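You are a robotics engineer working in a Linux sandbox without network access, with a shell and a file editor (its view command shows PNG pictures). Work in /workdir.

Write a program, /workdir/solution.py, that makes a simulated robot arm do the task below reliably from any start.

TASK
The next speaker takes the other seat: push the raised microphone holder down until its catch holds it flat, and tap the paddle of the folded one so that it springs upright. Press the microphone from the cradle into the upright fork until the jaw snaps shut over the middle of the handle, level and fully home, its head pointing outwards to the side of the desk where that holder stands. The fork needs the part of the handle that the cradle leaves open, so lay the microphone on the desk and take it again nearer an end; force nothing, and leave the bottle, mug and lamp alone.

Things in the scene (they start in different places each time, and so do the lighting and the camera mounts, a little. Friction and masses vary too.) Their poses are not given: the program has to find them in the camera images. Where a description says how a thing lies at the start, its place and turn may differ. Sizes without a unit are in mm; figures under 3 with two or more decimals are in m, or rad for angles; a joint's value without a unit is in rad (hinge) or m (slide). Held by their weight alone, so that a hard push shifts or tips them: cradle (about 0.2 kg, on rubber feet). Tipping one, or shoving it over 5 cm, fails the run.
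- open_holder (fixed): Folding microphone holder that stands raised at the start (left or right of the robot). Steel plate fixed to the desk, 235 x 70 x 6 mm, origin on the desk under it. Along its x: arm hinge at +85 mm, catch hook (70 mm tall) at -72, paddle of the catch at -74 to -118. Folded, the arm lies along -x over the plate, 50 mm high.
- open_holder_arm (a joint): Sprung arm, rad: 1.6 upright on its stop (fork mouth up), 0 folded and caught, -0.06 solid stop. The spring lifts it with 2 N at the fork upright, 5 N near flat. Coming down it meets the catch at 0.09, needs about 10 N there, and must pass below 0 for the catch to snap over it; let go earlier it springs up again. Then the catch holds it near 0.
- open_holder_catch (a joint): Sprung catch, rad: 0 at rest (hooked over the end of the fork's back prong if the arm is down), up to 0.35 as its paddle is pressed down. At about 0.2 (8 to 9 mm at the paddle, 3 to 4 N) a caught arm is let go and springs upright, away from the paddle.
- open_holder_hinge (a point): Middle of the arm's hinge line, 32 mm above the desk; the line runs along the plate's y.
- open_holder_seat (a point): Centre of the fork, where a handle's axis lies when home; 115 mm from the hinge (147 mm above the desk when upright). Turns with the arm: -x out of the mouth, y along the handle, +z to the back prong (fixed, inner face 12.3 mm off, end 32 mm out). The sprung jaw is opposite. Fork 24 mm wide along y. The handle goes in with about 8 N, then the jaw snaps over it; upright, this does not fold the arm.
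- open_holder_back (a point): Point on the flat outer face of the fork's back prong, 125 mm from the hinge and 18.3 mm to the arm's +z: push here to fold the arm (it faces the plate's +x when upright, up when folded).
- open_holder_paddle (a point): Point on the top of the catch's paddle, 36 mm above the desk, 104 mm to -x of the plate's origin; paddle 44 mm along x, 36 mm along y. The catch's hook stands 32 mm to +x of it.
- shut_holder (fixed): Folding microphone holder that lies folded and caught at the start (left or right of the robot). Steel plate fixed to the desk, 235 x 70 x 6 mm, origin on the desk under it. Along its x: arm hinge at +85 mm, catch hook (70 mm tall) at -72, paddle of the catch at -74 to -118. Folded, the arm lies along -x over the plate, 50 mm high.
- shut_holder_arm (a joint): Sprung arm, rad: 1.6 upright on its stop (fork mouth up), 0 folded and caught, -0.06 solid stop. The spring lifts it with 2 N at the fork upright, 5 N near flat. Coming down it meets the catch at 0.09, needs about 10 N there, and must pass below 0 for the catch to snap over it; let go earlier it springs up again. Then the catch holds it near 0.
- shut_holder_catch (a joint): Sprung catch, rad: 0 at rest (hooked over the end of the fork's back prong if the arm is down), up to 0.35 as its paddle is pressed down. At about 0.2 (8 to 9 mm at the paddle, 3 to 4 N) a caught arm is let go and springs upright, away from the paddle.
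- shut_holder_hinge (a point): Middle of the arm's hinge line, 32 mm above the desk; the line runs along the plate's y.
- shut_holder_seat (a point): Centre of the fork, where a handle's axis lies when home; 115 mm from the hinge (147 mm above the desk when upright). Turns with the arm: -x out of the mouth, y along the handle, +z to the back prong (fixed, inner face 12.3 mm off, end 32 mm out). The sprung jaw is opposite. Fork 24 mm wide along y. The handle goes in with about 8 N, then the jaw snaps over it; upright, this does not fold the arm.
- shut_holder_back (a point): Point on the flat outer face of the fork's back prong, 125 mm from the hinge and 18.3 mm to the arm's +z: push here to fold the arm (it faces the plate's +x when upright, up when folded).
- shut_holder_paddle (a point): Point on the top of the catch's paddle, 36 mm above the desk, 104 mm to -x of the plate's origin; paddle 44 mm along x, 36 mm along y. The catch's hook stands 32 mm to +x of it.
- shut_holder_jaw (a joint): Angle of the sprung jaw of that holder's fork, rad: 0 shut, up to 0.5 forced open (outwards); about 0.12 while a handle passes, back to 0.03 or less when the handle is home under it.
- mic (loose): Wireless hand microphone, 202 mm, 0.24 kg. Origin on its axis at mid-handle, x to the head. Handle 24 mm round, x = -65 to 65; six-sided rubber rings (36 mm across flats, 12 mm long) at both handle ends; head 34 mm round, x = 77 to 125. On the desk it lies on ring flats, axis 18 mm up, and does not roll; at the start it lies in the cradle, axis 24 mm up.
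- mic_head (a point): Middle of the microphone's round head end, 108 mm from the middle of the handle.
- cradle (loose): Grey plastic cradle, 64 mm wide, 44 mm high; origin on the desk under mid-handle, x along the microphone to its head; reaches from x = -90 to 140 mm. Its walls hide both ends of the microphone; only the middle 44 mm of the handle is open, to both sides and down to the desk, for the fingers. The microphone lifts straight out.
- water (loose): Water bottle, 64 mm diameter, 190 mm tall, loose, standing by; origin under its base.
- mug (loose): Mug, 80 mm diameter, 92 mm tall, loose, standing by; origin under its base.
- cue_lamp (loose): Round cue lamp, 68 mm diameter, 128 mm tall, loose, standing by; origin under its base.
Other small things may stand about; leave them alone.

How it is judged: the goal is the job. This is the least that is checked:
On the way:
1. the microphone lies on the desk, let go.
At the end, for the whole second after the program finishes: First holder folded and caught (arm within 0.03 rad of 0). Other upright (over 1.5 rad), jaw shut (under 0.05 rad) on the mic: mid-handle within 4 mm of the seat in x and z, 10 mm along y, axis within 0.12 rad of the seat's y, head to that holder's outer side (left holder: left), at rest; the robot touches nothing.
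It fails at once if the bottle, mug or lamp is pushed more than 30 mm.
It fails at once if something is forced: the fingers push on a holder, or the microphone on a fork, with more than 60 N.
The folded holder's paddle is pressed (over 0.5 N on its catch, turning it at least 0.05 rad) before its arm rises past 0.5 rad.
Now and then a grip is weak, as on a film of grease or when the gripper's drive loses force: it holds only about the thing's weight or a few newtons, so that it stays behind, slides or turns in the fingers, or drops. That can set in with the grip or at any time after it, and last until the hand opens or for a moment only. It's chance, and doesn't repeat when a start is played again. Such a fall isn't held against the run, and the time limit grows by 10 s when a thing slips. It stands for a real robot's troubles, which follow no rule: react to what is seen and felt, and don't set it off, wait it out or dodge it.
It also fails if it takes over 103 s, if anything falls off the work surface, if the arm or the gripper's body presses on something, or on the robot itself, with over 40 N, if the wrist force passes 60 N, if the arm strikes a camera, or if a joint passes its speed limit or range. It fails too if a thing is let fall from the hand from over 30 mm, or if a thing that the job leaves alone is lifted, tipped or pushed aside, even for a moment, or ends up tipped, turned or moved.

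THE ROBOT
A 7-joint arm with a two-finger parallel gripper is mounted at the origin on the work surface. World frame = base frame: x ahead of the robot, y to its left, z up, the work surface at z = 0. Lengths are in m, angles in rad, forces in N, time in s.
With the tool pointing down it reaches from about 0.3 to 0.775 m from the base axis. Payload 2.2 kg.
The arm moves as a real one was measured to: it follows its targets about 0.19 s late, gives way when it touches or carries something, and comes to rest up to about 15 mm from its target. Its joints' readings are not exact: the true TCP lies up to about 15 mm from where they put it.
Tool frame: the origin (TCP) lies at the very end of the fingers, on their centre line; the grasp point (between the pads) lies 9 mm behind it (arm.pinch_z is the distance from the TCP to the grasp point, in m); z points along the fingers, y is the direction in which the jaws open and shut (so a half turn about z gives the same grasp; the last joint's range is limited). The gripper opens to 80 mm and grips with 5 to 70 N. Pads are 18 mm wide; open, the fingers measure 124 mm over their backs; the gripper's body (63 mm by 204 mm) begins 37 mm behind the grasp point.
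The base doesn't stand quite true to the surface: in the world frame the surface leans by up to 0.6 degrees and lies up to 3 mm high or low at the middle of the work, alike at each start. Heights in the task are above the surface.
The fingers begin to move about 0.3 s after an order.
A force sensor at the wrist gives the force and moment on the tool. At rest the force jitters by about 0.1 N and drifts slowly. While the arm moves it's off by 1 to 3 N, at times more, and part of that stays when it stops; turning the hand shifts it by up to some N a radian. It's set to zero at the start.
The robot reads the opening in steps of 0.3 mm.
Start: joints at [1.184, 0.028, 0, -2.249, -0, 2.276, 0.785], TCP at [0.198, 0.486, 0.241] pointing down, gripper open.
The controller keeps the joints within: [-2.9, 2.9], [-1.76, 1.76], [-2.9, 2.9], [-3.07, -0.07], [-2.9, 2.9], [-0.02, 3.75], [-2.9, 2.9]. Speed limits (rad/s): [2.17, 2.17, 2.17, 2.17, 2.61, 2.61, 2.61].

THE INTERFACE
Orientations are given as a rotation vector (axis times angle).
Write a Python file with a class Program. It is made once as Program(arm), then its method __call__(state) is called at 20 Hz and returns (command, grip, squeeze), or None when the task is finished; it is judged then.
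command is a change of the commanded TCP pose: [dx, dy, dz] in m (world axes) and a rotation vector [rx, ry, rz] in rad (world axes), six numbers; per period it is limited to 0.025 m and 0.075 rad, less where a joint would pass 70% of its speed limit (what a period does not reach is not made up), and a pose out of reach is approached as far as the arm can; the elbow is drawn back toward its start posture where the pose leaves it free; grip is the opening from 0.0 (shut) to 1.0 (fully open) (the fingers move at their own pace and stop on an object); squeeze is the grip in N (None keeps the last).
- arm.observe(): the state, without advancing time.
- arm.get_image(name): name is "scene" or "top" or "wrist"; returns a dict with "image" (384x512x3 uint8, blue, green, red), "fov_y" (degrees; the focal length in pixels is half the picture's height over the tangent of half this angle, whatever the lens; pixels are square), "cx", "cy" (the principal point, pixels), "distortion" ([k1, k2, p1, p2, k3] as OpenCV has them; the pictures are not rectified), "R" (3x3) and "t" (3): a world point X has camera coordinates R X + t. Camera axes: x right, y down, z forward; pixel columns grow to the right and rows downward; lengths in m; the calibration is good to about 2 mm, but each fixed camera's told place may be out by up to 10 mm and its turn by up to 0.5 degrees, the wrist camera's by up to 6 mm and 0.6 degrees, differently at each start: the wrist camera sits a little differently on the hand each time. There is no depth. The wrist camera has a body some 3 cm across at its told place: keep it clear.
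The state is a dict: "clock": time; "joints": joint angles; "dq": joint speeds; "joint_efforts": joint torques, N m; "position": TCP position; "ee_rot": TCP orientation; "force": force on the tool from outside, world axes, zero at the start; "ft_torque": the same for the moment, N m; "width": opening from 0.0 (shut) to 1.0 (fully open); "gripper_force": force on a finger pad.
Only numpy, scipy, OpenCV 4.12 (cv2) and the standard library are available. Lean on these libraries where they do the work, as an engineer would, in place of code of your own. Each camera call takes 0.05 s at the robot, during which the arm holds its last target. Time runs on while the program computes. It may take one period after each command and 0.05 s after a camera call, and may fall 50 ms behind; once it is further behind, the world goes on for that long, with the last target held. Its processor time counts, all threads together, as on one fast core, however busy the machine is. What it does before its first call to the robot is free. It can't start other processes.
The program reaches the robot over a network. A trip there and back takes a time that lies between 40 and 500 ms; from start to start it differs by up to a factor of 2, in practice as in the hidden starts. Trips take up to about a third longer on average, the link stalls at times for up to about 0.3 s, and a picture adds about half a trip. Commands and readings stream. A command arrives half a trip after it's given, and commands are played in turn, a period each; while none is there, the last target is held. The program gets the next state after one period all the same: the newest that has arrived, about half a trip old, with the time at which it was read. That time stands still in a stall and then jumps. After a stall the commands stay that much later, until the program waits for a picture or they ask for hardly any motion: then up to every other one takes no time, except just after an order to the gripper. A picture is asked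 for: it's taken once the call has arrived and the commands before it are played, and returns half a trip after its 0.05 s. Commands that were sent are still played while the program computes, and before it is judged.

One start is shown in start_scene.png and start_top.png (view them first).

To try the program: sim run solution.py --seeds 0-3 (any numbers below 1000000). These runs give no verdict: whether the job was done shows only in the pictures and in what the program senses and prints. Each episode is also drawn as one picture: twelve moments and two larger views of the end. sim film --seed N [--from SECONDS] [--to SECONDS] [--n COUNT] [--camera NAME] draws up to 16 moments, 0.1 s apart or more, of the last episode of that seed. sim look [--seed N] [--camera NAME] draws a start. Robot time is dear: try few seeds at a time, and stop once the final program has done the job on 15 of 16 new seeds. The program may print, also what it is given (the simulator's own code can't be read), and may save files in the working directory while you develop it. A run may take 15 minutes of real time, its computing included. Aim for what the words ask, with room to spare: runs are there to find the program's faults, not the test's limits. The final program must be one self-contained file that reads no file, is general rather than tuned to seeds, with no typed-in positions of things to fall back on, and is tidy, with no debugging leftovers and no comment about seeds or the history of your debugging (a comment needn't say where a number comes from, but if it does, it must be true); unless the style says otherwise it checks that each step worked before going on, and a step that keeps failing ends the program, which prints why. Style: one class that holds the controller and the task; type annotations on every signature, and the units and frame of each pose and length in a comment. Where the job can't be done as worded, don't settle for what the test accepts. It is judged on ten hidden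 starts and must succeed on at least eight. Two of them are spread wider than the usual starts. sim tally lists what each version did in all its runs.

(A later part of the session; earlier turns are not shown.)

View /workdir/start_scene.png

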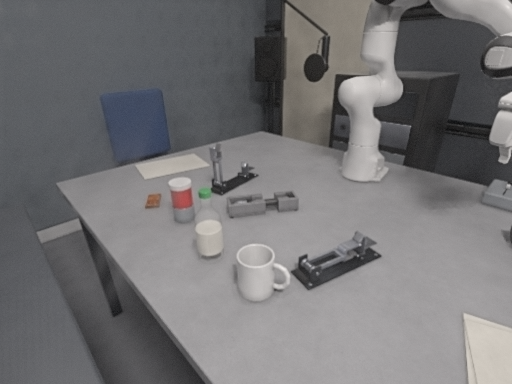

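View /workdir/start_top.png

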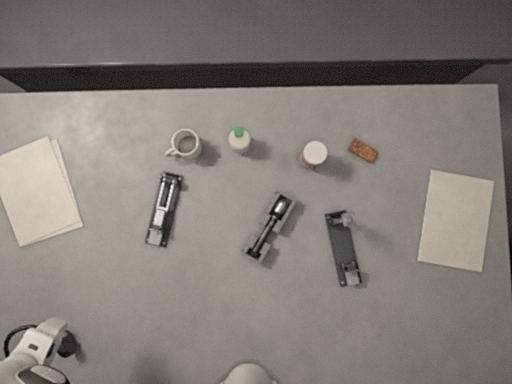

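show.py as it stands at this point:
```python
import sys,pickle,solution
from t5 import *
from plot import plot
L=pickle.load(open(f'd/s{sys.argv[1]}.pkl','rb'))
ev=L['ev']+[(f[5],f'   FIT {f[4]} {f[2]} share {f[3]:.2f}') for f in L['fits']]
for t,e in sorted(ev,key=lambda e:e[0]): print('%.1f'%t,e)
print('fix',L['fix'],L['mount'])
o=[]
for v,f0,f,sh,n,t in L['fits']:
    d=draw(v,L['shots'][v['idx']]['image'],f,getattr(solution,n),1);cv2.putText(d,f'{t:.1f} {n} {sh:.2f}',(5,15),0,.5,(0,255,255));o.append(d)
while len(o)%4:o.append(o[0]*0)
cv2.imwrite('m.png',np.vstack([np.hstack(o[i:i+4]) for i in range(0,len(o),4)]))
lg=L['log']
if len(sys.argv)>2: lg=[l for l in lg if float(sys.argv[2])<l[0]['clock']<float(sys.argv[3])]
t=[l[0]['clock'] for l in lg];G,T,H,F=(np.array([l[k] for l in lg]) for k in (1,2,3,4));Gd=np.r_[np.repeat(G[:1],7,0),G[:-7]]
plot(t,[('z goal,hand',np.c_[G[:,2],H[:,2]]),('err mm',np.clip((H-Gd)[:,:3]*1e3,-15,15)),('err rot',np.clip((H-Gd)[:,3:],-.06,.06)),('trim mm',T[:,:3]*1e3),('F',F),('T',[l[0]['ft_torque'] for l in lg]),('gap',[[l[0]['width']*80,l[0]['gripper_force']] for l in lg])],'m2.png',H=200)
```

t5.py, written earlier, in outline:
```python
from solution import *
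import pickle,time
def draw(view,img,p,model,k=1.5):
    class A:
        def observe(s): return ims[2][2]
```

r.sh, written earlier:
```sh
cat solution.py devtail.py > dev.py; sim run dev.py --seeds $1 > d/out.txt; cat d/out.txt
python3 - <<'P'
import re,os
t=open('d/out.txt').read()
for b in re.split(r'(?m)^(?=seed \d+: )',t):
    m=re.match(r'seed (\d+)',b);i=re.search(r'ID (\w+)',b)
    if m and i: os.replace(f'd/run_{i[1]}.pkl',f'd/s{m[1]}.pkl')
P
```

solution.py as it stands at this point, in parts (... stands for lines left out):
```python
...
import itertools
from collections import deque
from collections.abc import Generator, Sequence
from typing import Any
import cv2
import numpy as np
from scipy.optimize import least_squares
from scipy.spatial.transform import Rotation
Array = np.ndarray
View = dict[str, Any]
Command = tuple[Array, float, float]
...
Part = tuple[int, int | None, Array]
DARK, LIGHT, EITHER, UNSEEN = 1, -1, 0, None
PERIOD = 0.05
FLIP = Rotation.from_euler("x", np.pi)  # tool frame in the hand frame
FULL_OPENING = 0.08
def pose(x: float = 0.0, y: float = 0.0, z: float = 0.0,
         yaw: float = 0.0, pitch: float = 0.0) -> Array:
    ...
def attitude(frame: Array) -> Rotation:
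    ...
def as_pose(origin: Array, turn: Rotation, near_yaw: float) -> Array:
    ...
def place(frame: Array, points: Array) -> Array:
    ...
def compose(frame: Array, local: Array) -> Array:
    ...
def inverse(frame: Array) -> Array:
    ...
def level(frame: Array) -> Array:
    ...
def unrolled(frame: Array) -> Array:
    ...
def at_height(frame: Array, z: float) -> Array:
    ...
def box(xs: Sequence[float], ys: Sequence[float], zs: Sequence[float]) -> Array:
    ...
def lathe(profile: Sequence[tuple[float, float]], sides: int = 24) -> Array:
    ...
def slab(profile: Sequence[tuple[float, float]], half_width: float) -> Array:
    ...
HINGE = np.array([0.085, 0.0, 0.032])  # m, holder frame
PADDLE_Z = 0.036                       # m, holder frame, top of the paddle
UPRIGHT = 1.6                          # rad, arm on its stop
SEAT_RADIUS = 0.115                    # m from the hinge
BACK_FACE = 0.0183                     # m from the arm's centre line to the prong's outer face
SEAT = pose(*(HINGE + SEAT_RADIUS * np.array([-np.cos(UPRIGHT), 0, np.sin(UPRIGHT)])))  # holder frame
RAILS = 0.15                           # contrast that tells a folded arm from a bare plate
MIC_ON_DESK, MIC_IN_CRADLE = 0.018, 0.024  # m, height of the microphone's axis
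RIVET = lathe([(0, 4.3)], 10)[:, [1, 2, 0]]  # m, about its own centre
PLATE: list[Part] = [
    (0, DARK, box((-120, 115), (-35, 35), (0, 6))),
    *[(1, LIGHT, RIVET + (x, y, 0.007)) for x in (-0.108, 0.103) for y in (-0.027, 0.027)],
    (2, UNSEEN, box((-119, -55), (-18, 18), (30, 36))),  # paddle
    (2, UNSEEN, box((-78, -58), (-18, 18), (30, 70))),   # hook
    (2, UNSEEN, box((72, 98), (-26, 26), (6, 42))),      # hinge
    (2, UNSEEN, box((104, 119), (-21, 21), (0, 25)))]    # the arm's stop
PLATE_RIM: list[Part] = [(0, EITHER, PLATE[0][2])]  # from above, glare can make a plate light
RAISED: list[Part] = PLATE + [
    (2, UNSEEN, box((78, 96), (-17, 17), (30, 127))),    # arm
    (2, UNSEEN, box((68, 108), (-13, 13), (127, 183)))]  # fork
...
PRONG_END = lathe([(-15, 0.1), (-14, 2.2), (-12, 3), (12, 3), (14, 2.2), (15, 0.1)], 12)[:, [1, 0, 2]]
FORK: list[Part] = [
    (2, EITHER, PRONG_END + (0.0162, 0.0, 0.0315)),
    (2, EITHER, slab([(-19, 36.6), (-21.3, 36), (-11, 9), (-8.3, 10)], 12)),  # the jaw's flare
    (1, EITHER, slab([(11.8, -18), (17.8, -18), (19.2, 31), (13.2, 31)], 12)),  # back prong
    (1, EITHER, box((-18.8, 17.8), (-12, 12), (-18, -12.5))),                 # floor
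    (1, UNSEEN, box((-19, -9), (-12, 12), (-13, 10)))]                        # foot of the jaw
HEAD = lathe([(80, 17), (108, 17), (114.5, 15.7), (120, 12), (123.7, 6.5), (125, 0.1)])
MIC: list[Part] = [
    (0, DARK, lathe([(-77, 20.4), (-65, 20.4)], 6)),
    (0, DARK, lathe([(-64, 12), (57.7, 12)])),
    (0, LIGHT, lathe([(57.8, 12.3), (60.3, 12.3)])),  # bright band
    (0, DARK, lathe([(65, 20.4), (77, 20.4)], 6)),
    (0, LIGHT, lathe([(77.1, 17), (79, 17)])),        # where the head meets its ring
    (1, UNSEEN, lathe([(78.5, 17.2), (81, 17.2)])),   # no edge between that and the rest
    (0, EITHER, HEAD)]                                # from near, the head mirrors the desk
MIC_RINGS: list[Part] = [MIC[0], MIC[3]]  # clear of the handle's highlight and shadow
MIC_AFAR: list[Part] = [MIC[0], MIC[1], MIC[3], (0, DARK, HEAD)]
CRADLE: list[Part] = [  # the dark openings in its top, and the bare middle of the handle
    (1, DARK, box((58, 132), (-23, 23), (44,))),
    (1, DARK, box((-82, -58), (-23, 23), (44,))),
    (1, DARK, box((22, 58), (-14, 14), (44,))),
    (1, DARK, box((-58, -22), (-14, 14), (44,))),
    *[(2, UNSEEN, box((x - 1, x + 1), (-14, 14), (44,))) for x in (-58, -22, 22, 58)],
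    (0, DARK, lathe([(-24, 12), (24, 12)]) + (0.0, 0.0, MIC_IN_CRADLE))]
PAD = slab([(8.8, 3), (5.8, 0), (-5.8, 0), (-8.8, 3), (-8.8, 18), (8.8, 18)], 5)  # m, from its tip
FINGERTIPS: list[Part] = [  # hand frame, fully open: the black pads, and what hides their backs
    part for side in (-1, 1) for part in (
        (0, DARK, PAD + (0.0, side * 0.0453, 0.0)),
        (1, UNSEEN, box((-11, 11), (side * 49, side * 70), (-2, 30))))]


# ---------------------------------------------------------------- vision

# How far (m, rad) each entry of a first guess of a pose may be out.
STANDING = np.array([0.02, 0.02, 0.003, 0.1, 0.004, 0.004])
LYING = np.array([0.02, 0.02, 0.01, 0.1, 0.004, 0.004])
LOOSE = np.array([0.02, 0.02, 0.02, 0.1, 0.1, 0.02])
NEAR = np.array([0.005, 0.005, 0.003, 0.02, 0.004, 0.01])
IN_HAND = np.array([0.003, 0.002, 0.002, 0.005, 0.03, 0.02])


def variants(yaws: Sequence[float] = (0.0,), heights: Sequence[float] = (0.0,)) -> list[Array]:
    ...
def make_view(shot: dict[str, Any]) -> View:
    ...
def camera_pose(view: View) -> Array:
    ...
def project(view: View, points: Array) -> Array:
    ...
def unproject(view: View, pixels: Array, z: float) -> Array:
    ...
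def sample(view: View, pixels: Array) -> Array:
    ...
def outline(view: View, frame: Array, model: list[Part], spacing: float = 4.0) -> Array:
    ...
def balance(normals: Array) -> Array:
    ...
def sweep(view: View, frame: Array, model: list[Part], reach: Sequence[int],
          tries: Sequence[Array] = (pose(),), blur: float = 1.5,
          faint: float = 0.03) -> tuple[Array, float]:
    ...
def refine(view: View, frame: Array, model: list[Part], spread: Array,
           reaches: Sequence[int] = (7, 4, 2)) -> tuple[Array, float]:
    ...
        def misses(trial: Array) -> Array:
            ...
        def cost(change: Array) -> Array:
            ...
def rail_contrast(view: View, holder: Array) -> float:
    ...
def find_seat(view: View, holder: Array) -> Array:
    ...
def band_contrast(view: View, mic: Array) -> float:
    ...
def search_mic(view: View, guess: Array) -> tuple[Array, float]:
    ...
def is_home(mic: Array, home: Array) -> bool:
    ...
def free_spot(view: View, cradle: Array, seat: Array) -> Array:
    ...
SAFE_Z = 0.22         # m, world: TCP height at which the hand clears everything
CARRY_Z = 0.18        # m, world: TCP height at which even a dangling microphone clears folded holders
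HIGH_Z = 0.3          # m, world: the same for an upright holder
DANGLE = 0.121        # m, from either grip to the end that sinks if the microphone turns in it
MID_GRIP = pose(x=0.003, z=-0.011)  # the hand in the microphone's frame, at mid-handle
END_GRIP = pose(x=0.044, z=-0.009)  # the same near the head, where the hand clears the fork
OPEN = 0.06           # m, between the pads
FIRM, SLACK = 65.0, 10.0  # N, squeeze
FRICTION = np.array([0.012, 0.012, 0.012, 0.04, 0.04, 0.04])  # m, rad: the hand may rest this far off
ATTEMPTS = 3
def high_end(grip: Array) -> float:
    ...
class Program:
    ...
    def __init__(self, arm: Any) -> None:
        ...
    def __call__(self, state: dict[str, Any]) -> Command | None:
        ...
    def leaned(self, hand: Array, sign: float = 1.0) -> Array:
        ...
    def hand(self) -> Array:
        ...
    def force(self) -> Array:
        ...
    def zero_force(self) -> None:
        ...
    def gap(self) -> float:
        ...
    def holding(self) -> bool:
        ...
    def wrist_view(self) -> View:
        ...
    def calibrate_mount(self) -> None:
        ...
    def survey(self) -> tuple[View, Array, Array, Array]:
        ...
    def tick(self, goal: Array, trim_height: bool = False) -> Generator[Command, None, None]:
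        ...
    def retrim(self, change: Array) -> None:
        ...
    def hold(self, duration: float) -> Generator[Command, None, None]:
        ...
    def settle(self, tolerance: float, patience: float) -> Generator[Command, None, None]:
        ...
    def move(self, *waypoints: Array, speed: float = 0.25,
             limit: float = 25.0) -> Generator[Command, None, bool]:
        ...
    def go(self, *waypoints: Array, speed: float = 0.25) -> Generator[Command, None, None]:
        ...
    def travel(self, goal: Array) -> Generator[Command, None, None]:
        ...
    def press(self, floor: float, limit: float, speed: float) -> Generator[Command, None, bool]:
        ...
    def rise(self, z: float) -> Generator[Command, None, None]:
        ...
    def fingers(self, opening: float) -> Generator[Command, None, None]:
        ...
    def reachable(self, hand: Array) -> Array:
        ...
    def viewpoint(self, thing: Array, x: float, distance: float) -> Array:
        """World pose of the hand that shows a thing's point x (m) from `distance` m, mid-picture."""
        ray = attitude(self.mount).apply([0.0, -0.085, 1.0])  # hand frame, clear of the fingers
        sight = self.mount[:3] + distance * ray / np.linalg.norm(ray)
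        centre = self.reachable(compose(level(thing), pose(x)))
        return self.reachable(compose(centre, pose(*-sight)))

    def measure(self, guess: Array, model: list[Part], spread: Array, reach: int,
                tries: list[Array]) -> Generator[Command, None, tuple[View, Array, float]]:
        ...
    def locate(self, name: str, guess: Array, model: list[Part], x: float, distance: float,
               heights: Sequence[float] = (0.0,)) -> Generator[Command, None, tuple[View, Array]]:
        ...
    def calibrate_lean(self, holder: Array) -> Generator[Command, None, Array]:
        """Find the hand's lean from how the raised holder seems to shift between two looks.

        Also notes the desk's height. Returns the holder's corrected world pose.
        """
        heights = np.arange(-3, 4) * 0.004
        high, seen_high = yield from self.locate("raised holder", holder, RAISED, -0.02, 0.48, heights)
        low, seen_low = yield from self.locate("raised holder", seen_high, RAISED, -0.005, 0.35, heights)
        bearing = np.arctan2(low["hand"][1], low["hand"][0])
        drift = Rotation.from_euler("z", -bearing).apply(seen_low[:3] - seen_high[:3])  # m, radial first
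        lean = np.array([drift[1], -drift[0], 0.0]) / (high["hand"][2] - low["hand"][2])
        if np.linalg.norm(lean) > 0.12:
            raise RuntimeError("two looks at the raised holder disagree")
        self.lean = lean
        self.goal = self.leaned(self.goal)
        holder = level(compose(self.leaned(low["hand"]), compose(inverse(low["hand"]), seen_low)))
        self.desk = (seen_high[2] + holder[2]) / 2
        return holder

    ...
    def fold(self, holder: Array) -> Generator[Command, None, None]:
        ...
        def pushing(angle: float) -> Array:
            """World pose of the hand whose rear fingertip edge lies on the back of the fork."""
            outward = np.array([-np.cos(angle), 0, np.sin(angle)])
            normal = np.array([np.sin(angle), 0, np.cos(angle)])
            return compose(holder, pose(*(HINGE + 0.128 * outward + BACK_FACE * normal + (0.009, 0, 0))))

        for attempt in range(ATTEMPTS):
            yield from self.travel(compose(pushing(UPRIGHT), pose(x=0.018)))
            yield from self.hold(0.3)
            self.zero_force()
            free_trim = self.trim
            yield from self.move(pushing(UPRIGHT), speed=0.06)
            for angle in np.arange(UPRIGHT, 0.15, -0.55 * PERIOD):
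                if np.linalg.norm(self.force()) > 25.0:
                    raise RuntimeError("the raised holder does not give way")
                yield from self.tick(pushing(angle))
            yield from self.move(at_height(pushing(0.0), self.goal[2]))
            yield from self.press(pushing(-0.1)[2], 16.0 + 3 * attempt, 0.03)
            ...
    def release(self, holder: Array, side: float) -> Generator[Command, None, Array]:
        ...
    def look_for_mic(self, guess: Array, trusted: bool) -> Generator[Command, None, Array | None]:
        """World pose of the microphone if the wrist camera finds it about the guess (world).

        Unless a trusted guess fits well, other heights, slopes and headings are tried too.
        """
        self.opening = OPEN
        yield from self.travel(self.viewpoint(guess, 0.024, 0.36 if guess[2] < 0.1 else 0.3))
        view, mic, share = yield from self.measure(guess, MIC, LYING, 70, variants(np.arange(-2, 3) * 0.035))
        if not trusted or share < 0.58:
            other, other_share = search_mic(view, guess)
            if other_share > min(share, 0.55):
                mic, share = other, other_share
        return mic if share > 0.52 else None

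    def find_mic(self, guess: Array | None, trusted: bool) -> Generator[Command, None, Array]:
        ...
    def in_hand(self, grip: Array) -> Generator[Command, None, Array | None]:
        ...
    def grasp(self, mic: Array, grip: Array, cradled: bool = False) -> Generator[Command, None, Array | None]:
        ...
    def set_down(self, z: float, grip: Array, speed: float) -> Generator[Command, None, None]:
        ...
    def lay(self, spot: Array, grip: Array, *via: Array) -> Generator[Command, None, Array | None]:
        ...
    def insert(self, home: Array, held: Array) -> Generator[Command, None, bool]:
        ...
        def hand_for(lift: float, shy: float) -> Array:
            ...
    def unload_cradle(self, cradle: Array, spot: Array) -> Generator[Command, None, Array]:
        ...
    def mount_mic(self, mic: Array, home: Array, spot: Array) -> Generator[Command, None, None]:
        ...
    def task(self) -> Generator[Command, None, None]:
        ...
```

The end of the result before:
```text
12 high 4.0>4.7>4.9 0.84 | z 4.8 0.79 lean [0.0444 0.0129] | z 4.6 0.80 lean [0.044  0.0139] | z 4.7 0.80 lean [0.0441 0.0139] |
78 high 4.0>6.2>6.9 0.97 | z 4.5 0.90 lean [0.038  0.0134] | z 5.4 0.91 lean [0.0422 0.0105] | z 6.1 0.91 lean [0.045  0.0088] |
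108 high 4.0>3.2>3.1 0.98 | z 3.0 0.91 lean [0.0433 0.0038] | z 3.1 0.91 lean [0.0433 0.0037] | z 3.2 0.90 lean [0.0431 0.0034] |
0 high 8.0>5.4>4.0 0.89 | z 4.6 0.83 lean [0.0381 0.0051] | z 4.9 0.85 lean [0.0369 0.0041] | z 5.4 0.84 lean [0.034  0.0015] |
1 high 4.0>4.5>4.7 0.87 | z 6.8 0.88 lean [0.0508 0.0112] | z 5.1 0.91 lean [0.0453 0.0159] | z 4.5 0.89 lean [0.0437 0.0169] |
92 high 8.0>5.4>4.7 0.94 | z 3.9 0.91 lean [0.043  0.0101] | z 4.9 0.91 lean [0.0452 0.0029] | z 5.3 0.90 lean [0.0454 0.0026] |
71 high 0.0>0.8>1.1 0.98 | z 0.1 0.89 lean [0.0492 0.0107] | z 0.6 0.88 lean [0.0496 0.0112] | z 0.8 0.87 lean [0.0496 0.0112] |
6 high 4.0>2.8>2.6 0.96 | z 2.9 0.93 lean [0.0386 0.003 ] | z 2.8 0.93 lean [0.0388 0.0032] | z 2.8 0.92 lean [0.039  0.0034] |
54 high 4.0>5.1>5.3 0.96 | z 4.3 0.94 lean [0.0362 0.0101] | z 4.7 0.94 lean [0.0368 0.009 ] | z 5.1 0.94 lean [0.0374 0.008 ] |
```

```bash
cd /workdir && python3 - <<'P'
s=open('solution.py').read()
def rep(a,b):
    global s
    assert s.count(a)==1,(a,s.count(a))
    s=s.replace(a,b)
rep('''        low, seen_low = yield from self.locate("raised holder", seen_high, RAISED, -0.005, 0.35, heights)
''','''        self.desk = seen_high[2]
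        low, seen_low = yield from self.locate("raised holder", seen_high, RAISED, 0.0, 0.355)
''')
rep('''        holder = level(compose(self.leaned(low["hand"]), compose(inverse(low["hand"]), seen_low)))
        self.desk = (seen_high[2] + holder[2]) / 2
        return holder
''','''        return level(compose(self.leaned(low["hand"]), compose(inverse(low["hand"]), seen_low)))
''')
rep("STANDING = np.array([0.02, 0.02, 0.003,","STANDING = np.array([0.02, 0.02, 0.002,")
rep("[0.0, -0.085, 1.0]","[0.0, -0.055, 1.0]")
rep("RAISED, -0.02, 0.48, heights","RAISED, -0.025, 0.48, heights")
rep("else 0.3))","else 0.315))")
rep("self.press(pushing(-0.1)[2], 16.0","self.press(pushing(-0.15)[2], 16.0")
open('solution.py','w').write(s)
P
bash r.sh 135 drop:mid; python3 show.py 135 | sed -n 3,100p
```

View /workdir/m.png

```text
seed 135: ran (65.17 s, 1.43 s of it while the program computed)
  peaks (forces smoothed over 0.04 s; joint_speed as a share of its limit): {'wrist_N': 24.2, 'joint_speed': 0.58}
  printed:
    held [-0.0022 -0.0002  0.0156 -0.0021  0.0038  0.0047] 0.5 0.0153
    FAULT at 23.5167
    held [-0.0444  0.0003  0.0043  0.006  -0.0131 -0.0041] 0.86 0.0053
    held [-0.0444  0.0001  0.0054  0.009  -0.0038 -0.0108] 0.91 0.0056
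    held [-0.0444  0.0002  0.0048  0.0075  0.0013 -0.0105] 0.9 0.0047
    depth True [ 0.0004  0.0005  0.0044 -0.0072  0.0043 -0.0036]
    off [-0.0017 -0.0015  0.002  -0.0157  0.0003 -0.    ]
    Done at 63.3 s.
    ID be3148 lean [0.0396 0.014  0.    ] fix [-0.0021  0.0016 -0.0051]
seed 135 drawn, picture: /workdir/pics/film_21_135.png
1 run
0.0    FIT FINGERTIPS [ 0.1965  0.485   0.2369  1.1836 -0.0018  0.0009] share 0.85
2.7 locate (2.7s) -> [array([0.5519, 0.1691, 0.0117, 0.1901, 0.    , 0.    ])]
2.7    FIT RAISED [ 0.5519  0.1691  0.0117  0.1901 -0.0004 -0.    ] share 0.68
4.4 locate (1.7s) -> [array([0.5492, 0.1729, 0.009 , 0.1895, 0.    , 0.    ])]
4.4 calibrate_lean (4.4s) -> [0.5433 0.1814 0.0104 0.1899 0.     0.    ]
4.4    FIT RAISED [ 0.5492  0.1729  0.009   0.1895 -0.001  -0.0001] share 0.74
11.7 press (2.4s) -> True F=[-5.717  -2.1278 16.5327] z=0.0473 floor=0.0414
13.8 rails 0.495
13.8 fold (9.4s) -> None
15.5 locate (1.7s) -> [array([ 0.6084, -0.0888,  0.0077,  0.2081,  0.    ,  0.    ])]
15.5    FIT CRADLE [ 0.6084 -0.0888  0.0077  0.2081  0.0002  0.0001] share 0.69
17.3    FIT MIC [ 0.6116 -0.0883  0.0352  0.2229 -0.0018 -0.0011] share 0.55
20.3 settle (1.2s) -> None err=[-0.735  -0.1808 -3.4395  2.007   0.8367 -2.9905]
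22.1 in_hand (0.2s) -> [-0.0022 -0.0002  0.0156 -0.0021  0.0038  0.0047]
22.1 grasp (6.6s) -> [-0.0022 -0.0002  0.0156 -0.0021  0.0038  0.0047]
22.1    FIT MIC [ 0.6216 -0.0892  0.0608  0.2183 -0.0247  0.0035] share 0.50
25.6 in_hand (0.2s) -> None
25.6 lay (3.5s) -> None
31.1 look_for_mic (1.9s) -> [ 0.4114 -0.1706  0.0201  5.9717 -0.0001 -0.    ]
31.1 find_mic (5.4s) -> [ 0.4114 -0.1706  0.0201  5.9717 -0.0001 -0.    ]
31.1 unload_cradle (17.2s) -> [ 0.4114 -0.1706  0.0201  5.9717 -0.0001 -0.    ]
31.1    FIT MIC [ 0.4114 -0.1706  0.0201  5.9717 -0.     -0.    ] share 0.79
31.1    FIT MIC [ 0.4114 -0.1706  0.0201  5.9717 -0.0001 -0.    ] share 0.79
32.8 locate (1.7s) -> [array([ 0.3868, -0.3266,  0.0038,  0.002 ,  0.    ,  0.    ])]
32.8    FIT PLATE [ 0.3868 -0.3266  0.0038  0.002  -0.0006  0.    ] share 0.87
35.8 settle (1.1s) -> None err=[ -0.2686  -1.8978   1.1797   7.8634  -1.7516 -13.1867]
37.2 press (1.3s) -> False F=[-0.9506  0.0578  1.4394] z=0.0376 floor=0.0378
41.2 rails 0.030
41.2 release (10.1s) -> [ 0.4776 -0.326   0.1481 -1.5601  0.      0.    ]
41.2    FIT RAISED [ 0.3889 -0.3254  0.0011  0.0108 -0.0004 -0.0006] share 0.88
41.2    FIT FORK [ 0.4776 -0.326   0.1481  0.0107 -0.0001 -0.    ] share 0.64
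43.1 look_for_mic (2.0s) -> [ 0.4114 -0.1711  0.0212  5.9717 -0.0003 -0.    ]
43.1 find_mic (2.0s) -> [ 0.4114 -0.1711  0.0212  5.9717 -0.0003 -0.    ]
43.1    FIT MIC [ 0.4114 -0.1711  0.0212  5.9717 -0.0003 -0.    ] share 0.79
44.9    FIT MIC [ 0.4136 -0.1722  0.0197  5.9729 -0.0019 -0.0012] share 0.82
47.7 settle (1.2s) -> None err=[-1.3873  0.8546 -3.2091 -2.1616 -0.5145  4.4204]
49.6 in_hand (0.1s) -> [-0.0444  0.0003  0.0043  0.006  -0.0131 -0.0041]
49.6 grasp (6.5s) -> [-0.0444  0.0003  0.0043  0.006  -0.0131 -0.0041]
49.6    FIT MIC [ 0.4217 -0.1742  0.0436 -0.3099 -0.0411 -0.0068] share 0.86
52.3 in_hand (0.2s) -> [-0.0444  0.0001  0.0054  0.009  -0.0038 -0.0108]
52.3    FIT MIC [ 0.4653 -0.3229  0.2973 -1.5157 -0.0085 -0.005 ] share 0.91
55.7 settle (2.0s) -> None err=[-0.9272  0.2838  3.6838  1.4125 -2.0229 -0.5194]
59.6 press (3.0s) -> True F=[-1.0066  2.5449 14.5296] z=0.1462 floor=0.1355
60.6 in_hand (0.1s) -> [-0.0444  0.0002  0.0048  0.0075  0.0013 -0.0105]
60.6    FIT MIC [ 0.478  -0.3265  0.1526 -1.5673  0.0044 -0.0036] share 0.90
61.8 insert (12.1s) -> True
63.3 look_for_mic (1.5s) -> [ 0.4761 -0.3244  0.1501 -1.5758  0.0003 -0.    ]
63.3 find_mic (1.5s) -> [ 0.4761 -0.3244  0.1501 -1.5758  0.0003 -0.    ]
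63.3 mount_mic (22.1s) -> None
63.3    FIT MIC [ 0.4761 -0.3244  0.1501 -1.5758  0.0003 -0.    ] share 0.68
fix [-0.0021  0.0016 -0.0051  0.0009 -0.0001  0.001 ] [ 0.0701  0.0119  0.0915 -1.5715 -0.0013  2.8062]
```

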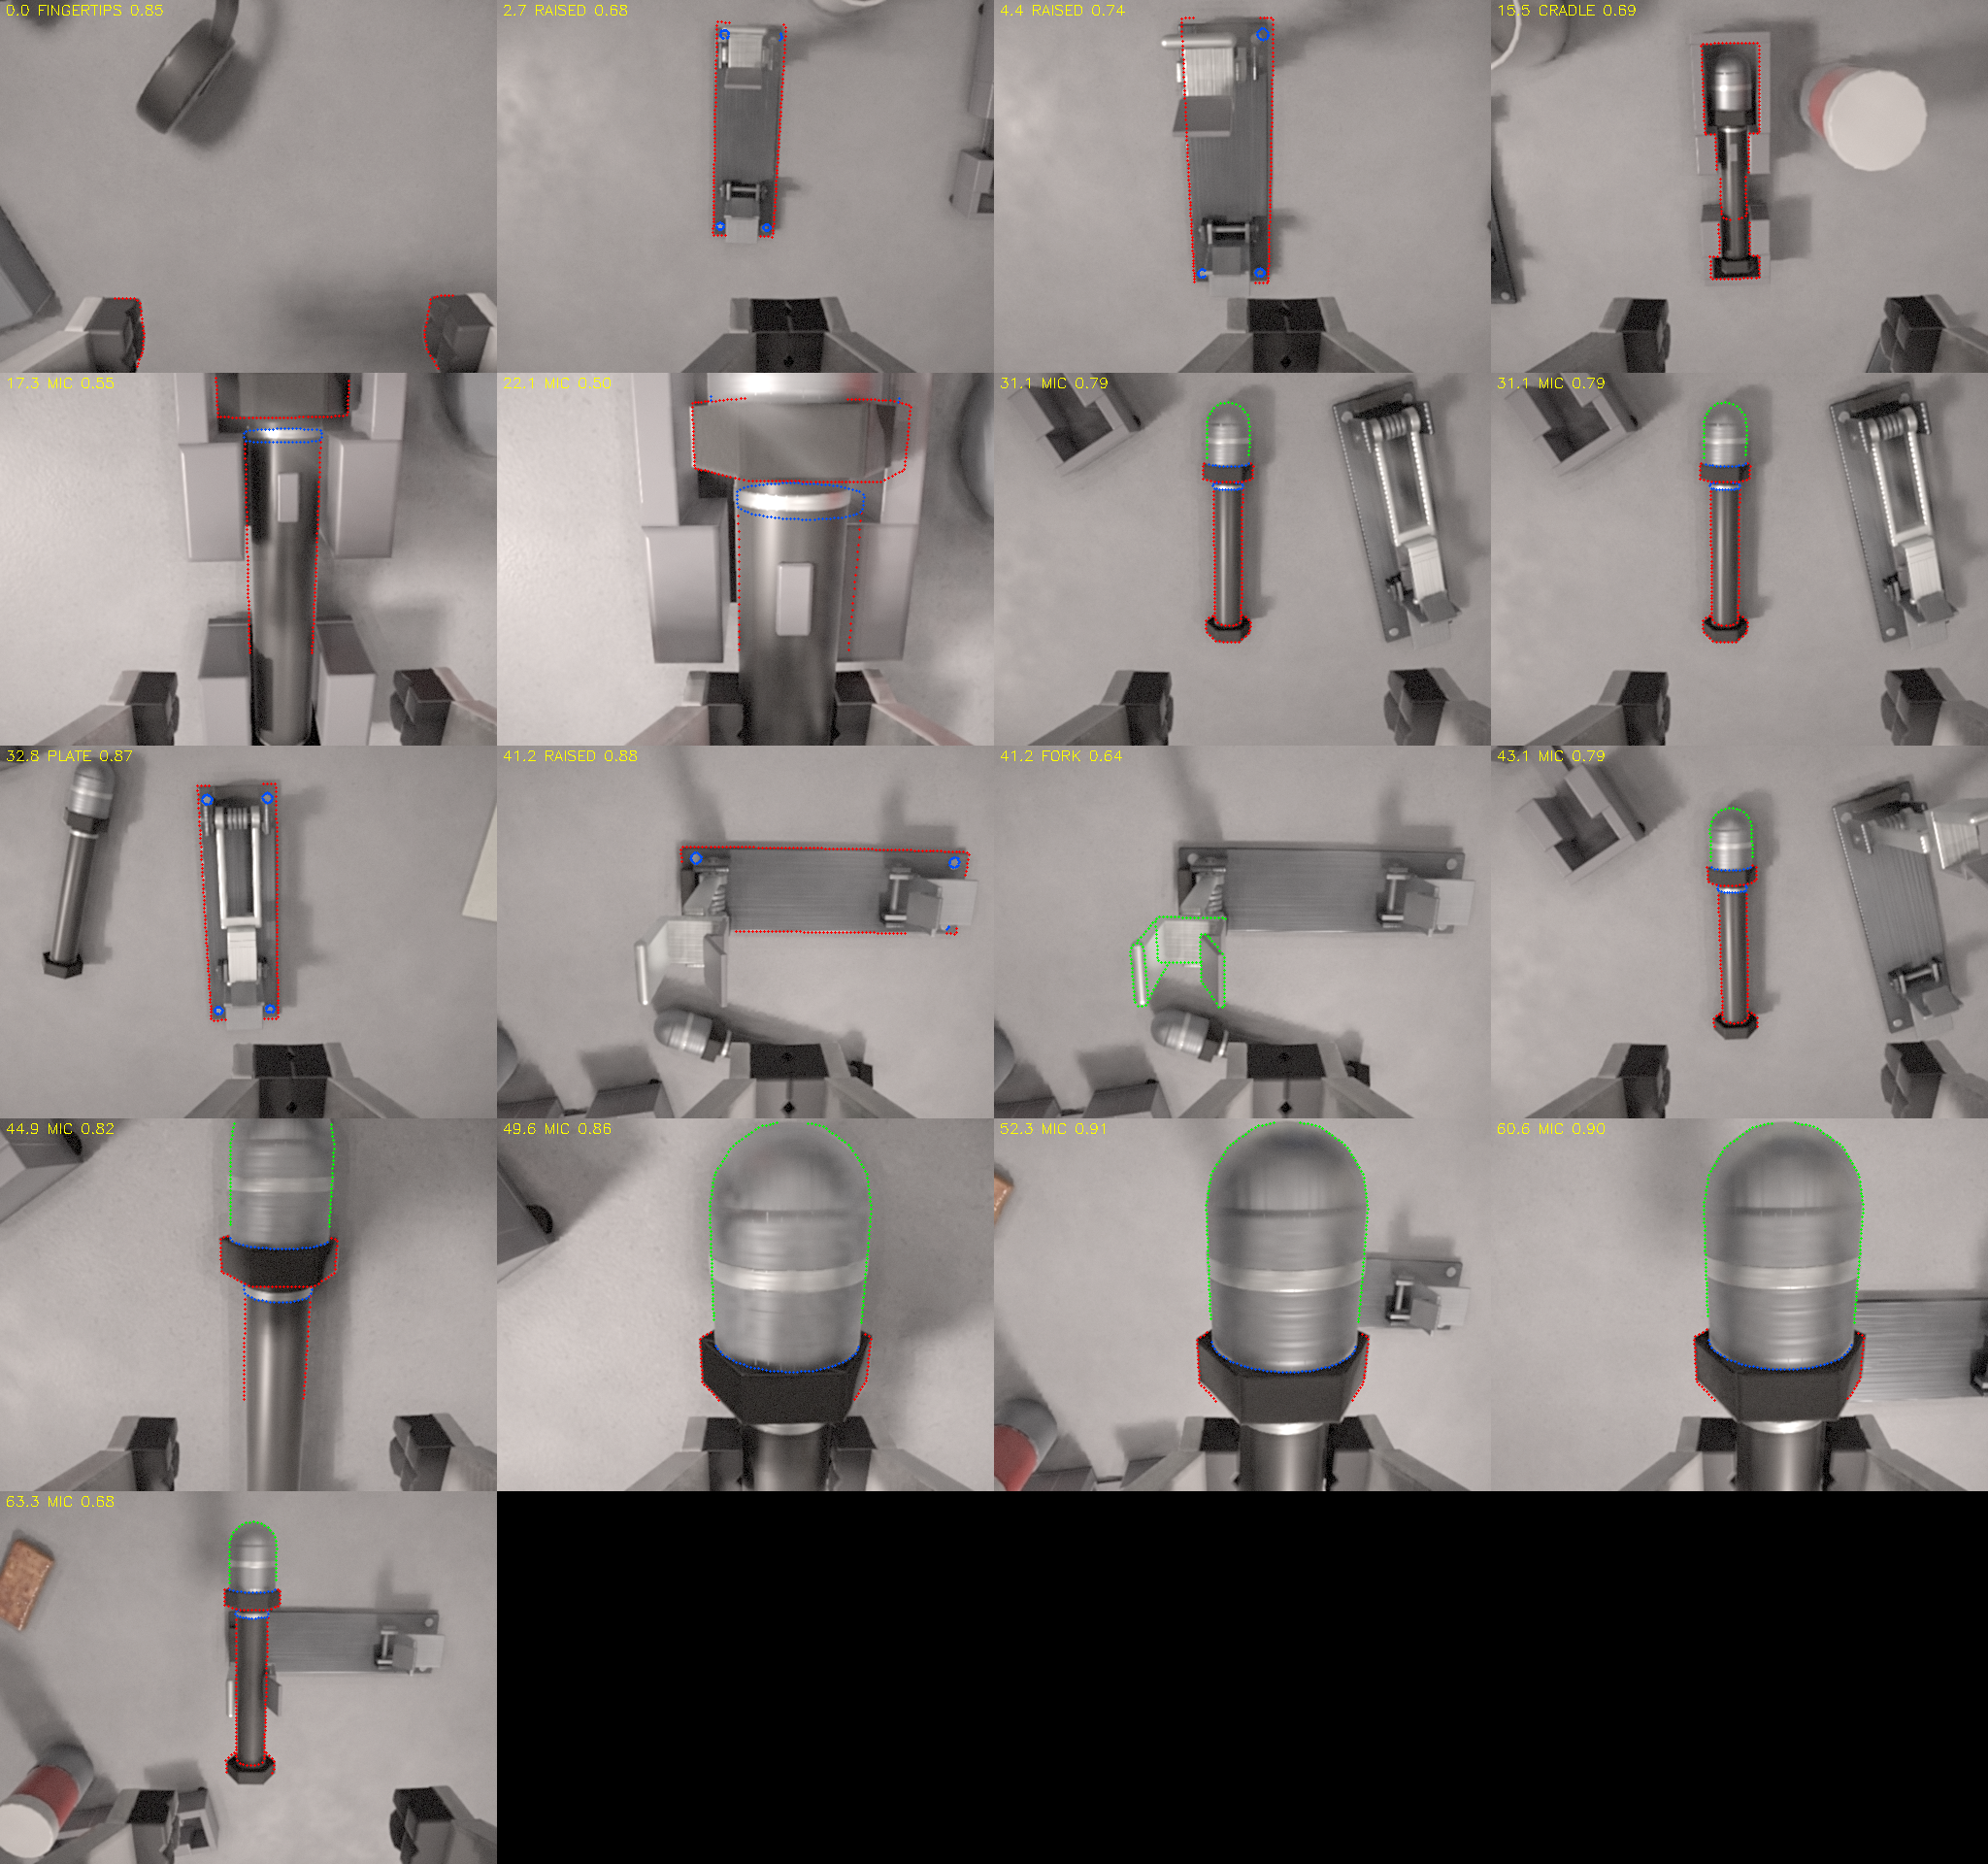

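```bash
cd /workdir && cat > t15.py <<'P'
from t5 import *
import solution
for s in (135,12,78,108,0,1,92,71,6,54):
    L=pickle.load(open(f'd/s{s}.pkl','rb'))
    for k,(v,f0,f,sh,n,t) in enumerate(L['fits']):
        if n in('CRADLE','PLATE') or k==1:
            v=dict(v,log=make_view(L['shots'][v['idx']])['log']);m=getattr(solution,n);out=[];t0=time.time()
            for dz in np.arange(-2,4)*.004:
                g=at_height(level(f0),dz)+pose(.005,.005,0,.012)
                r,sc=sweep(v,g,m,(55,55),variants((-0.05,-0.025,0,0.025,0.05)))
                r2,sh2=refine(v,r,m,STANDING,(5,3,2));out.append((sh2,r2[2]*1e3,sc))
            print(s,n,*['%5.1f %.2f %.2f|'%(z,a,sc) for a,z,sc in out],'best %.1f'%max(out)[1],'%.2fs'%(time.time()-t0))
o=[]
for s in (135,12,78,108):
    L=pickle.load(open(f'd/s{s}.pkl','rb'))
    a=L['shots'][1]['image'];b=L['endtop']['image'];g=lambda i:cv2.cvtColor(i,cv2.COLOR_BGR2GRAY)
    o.append(cv2.resize(np.dstack([g(a),g(a),g(b)])[60:300,100:420],None,fx=3,fy=3,interpolation=cv2.INTER_CUBIC))
cv2.imwrite('m.png',np.vstack([np.hstack(o[:2]),np.hstack(o[2:])]))
P
python3 t15.py; sim tally | tail -5
```

View /workdir/m.png

```text
135 RAISED  -7.1 0.74 0.68|  -3.2 0.77 0.75|   0.2 0.90 0.78|   2.6 0.88 0.76|   6.8 0.75 0.71|  11.6 0.68 0.67| best 0.2 1.01s
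135 CRADLE  -9.7 0.73 0.80|  -4.1 0.60 0.84|   1.0 0.68 0.86|   4.0 0.74 0.86|   5.0 0.72 0.84|   8.1 0.65 0.75| best 4.0 0.77s
135 PLATE  -3.8 0.72 0.65|  -0.4 0.89 0.73|   1.0 0.89 0.75|   2.6 0.88 0.73|   3.9 0.86 0.65|   5.5 0.77 0.57| best 1.0 1.05s
12 RAISED  -5.6 0.67 0.74|  -1.1 0.61 0.77|   2.3 0.73 0.81|   4.4 0.83 0.86|   6.9 0.91 0.87|  10.3 0.83 0.86| best 6.9 0.99s
12 CRADLE  -4.8 0.74 0.86|  -2.4 0.88 0.88|  -1.2 0.87 0.87|   0.4 0.87 0.82|   3.7 0.74 0.77|   8.4 0.58 0.74| best -2.4 0.96s
12 PLATE  -0.4 0.75 0.72|   1.6 0.81 0.82|   2.7 0.85 0.85|   4.0 0.89 0.86|   5.0 0.90 0.82|   5.8 0.89 0.67| best 5.0 1.04s
78 RAISED  -5.3 0.61 0.77|  -0.1 0.71 0.84|   3.8 0.93 0.88|   5.7 0.96 0.90|   7.6 0.98 0.90|   9.5 0.97 0.88| best 7.6 0.93s
78 CRADLE  -8.7 0.61 0.82|  -3.9 0.75 0.84|  -0.4 0.79 0.84|   2.5 0.82 0.83|   5.0 0.84 0.78|   8.7 0.62 0.73| best 5.0 0.71s
78 PLATE  -2.7 0.69 0.64|   1.3 0.83 0.77|   2.7 0.87 0.82|   4.0 0.91 0.84|   5.2 0.95 0.81|   6.7 0.91 0.69| best 5.2 1.02s
108 RAISED  -2.8 0.93 0.74|   0.2 0.97 0.78|   1.7 0.98 0.77|   3.4 0.98 0.77|   5.6 0.92 0.76|   7.8 0.88 0.68| best 1.7 0.97s
108 CRADLE  -7.2 0.65 0.74|  -0.5 0.69 0.80|   2.9 0.84 0.82|   3.8 0.84 0.83|   4.6 0.87 0.82|   6.9 0.76 0.78| best 4.6 0.87s
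108 PLATE   0.0 0.93 0.75|   1.4 0.94 0.80|   2.8 0.97 0.82|   4.0 0.95 0.81|   5.2 0.89 0.72|   6.4 0.87 0.55| best 2.8 1.07s
0 RAISED  -2.8 0.93 0.54|  -0.2 0.96 0.63|   1.8 0.97 0.70|   3.7 0.96 0.74|   6.1 0.84 0.75|   9.0 0.82 0.76| best 1.8 1.05s
0 CRADLE  -7.3 0.69 0.71|  -1.0 0.69 0.82|   2.7 0.83 0.84|   3.5 0.83 0.84|   4.4 0.83 0.84|   7.1 0.71 0.80| best 2.7 1.00s
0 PLATE  -5.7 0.69 0.71|  -0.8 0.80 0.82|   1.4 0.81 0.86|   2.7 0.82 0.84|   4.4 0.86 0.75|   6.1 0.76 0.61| best 4.4 1.11s
1 RAISED  -7.4 0.77 0.61|  -1.4 0.69 0.68|   2.1 0.81 0.72|   4.4 0.88 0.73|   6.5 0.87 0.71|   9.8 0.76 0.65| best 4.4 0.97s
1 CRADLE  -6.2 0.60 0.81|   0.0 0.82 0.84|   2.1 0.84 0.84|   2.8 0.87 0.83|   4.0 0.88 0.77|   7.3 0.76 0.63| best 4.0 0.98s
1 PLATE  -7.8 0.61 0.38|   3.1 0.87 0.38|   4.7 0.88 0.52|   5.9 0.91 0.62|   6.9 0.90 0.66|   8.3 0.87 0.60| best 5.9 1.07s
92 RAISED  -5.4 0.75 0.58|  -0.4 0.86 0.68|   2.8 0.93 0.76|   4.3 0.94 0.79|   6.2 0.94 0.79|  10.2 0.78 0.76| best 4.3 0.98s
92 CRADLE  -8.5 0.70 0.81|  -3.6 0.70 0.84|   1.0 0.83 0.86|   2.2 0.88 0.86|   3.1 0.88 0.84|   6.5 0.66 0.73| best 3.1 0.96s
92 PLATE  -3.6 0.79 0.58|   2.4 0.90 0.63|   3.4 0.89 0.74|   4.2 0.92 0.87|   5.1 0.95 0.91|   6.3 0.95 0.90| best 6.3 1.05s
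71 RAISED  -4.6 0.87 0.82|  -1.7 0.96 0.85|   0.5 0.98 0.86|   2.7 0.94 0.84|   5.1 0.85 0.82|   8.6 0.75 0.78| best 0.5 1.00s
71 CRADLE  -6.4 0.63 0.80|  -3.0 0.67 0.85|   1.2 0.79 0.88|   3.6 0.84 0.87|   4.4 0.85 0.84|   6.2 0.87 0.71| best 6.2 1.03s
71 PLATE  -2.7 0.83 0.80|  -0.3 0.86 0.87|   0.7 0.88 0.89|   2.2 0.90 0.87|   3.4 0.87 0.76|   4.7 0.78 0.64| best 2.2 1.08s
6 RAISED  -2.7 0.87 0.77|   0.2 0.97 0.83|   1.6 0.97 0.87|   3.0 0.95 0.88|   4.4 0.95 0.86|   6.4 0.90 0.78| best 0.2 1.03s
6 CRADLE  -6.6 0.52 0.83|  -1.0 0.84 0.85|   1.3 0.83 0.84|   2.0 0.82 0.84|   3.8 0.88 0.76|   6.6 0.74 0.63| best 3.8 1.00s
6 PLATE   1.6 0.95 0.49|   2.5 0.95 0.64|   3.2 0.96 0.73|   4.0 0.97 0.78|   4.8 0.96 0.77|   5.9 0.95 0.68| best 4.0 1.08s
54 RAISED  -4.1 0.78 0.75|   0.5 0.85 0.82|   3.1 0.97 0.86|   4.9 0.96 0.87|   6.3 0.96 0.86|   8.1 0.93 0.84| best 3.1 0.95s
54 CRADLE  -6.5 0.65 0.68|  -0.7 0.87 0.80|   0.6 0.81 0.82|   3.6 0.85 0.79|   5.8 0.84 0.78|   8.5 0.81 0.78| best -0.7 0.80s
54 PLATE   0.3 0.80 0.56|   1.9 0.93 0.69|   2.9 0.93 0.79|   3.7 0.94 0.83|   4.6 0.94 0.84|   5.8 0.94 0.77| best 5.8 1.04s
version 10, dev.py: 2 runs, on seeds 78,108; peak wrist force 26 N, highest fall 0 mm, largest shift of a thing to be left alone 4 mm
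version 11, dev.py: 1 runs, on seeds 78; peak wrist force 25 N, highest fall 0 mm, largest shift of a thing to be left alone 2 mm
version 12, dev.py: 1 runs, on seeds 12; peak wrist force 19 N, highest fall 0 mm, largest shift of a thing to be left alone 0 mm
version 13, dev.py: 1 runs, on seeds 135; peak wrist force 24 N, highest fall 86 mm, largest shift of a thing to be left alone 4 mm
The program as it stands hasn't run.
```

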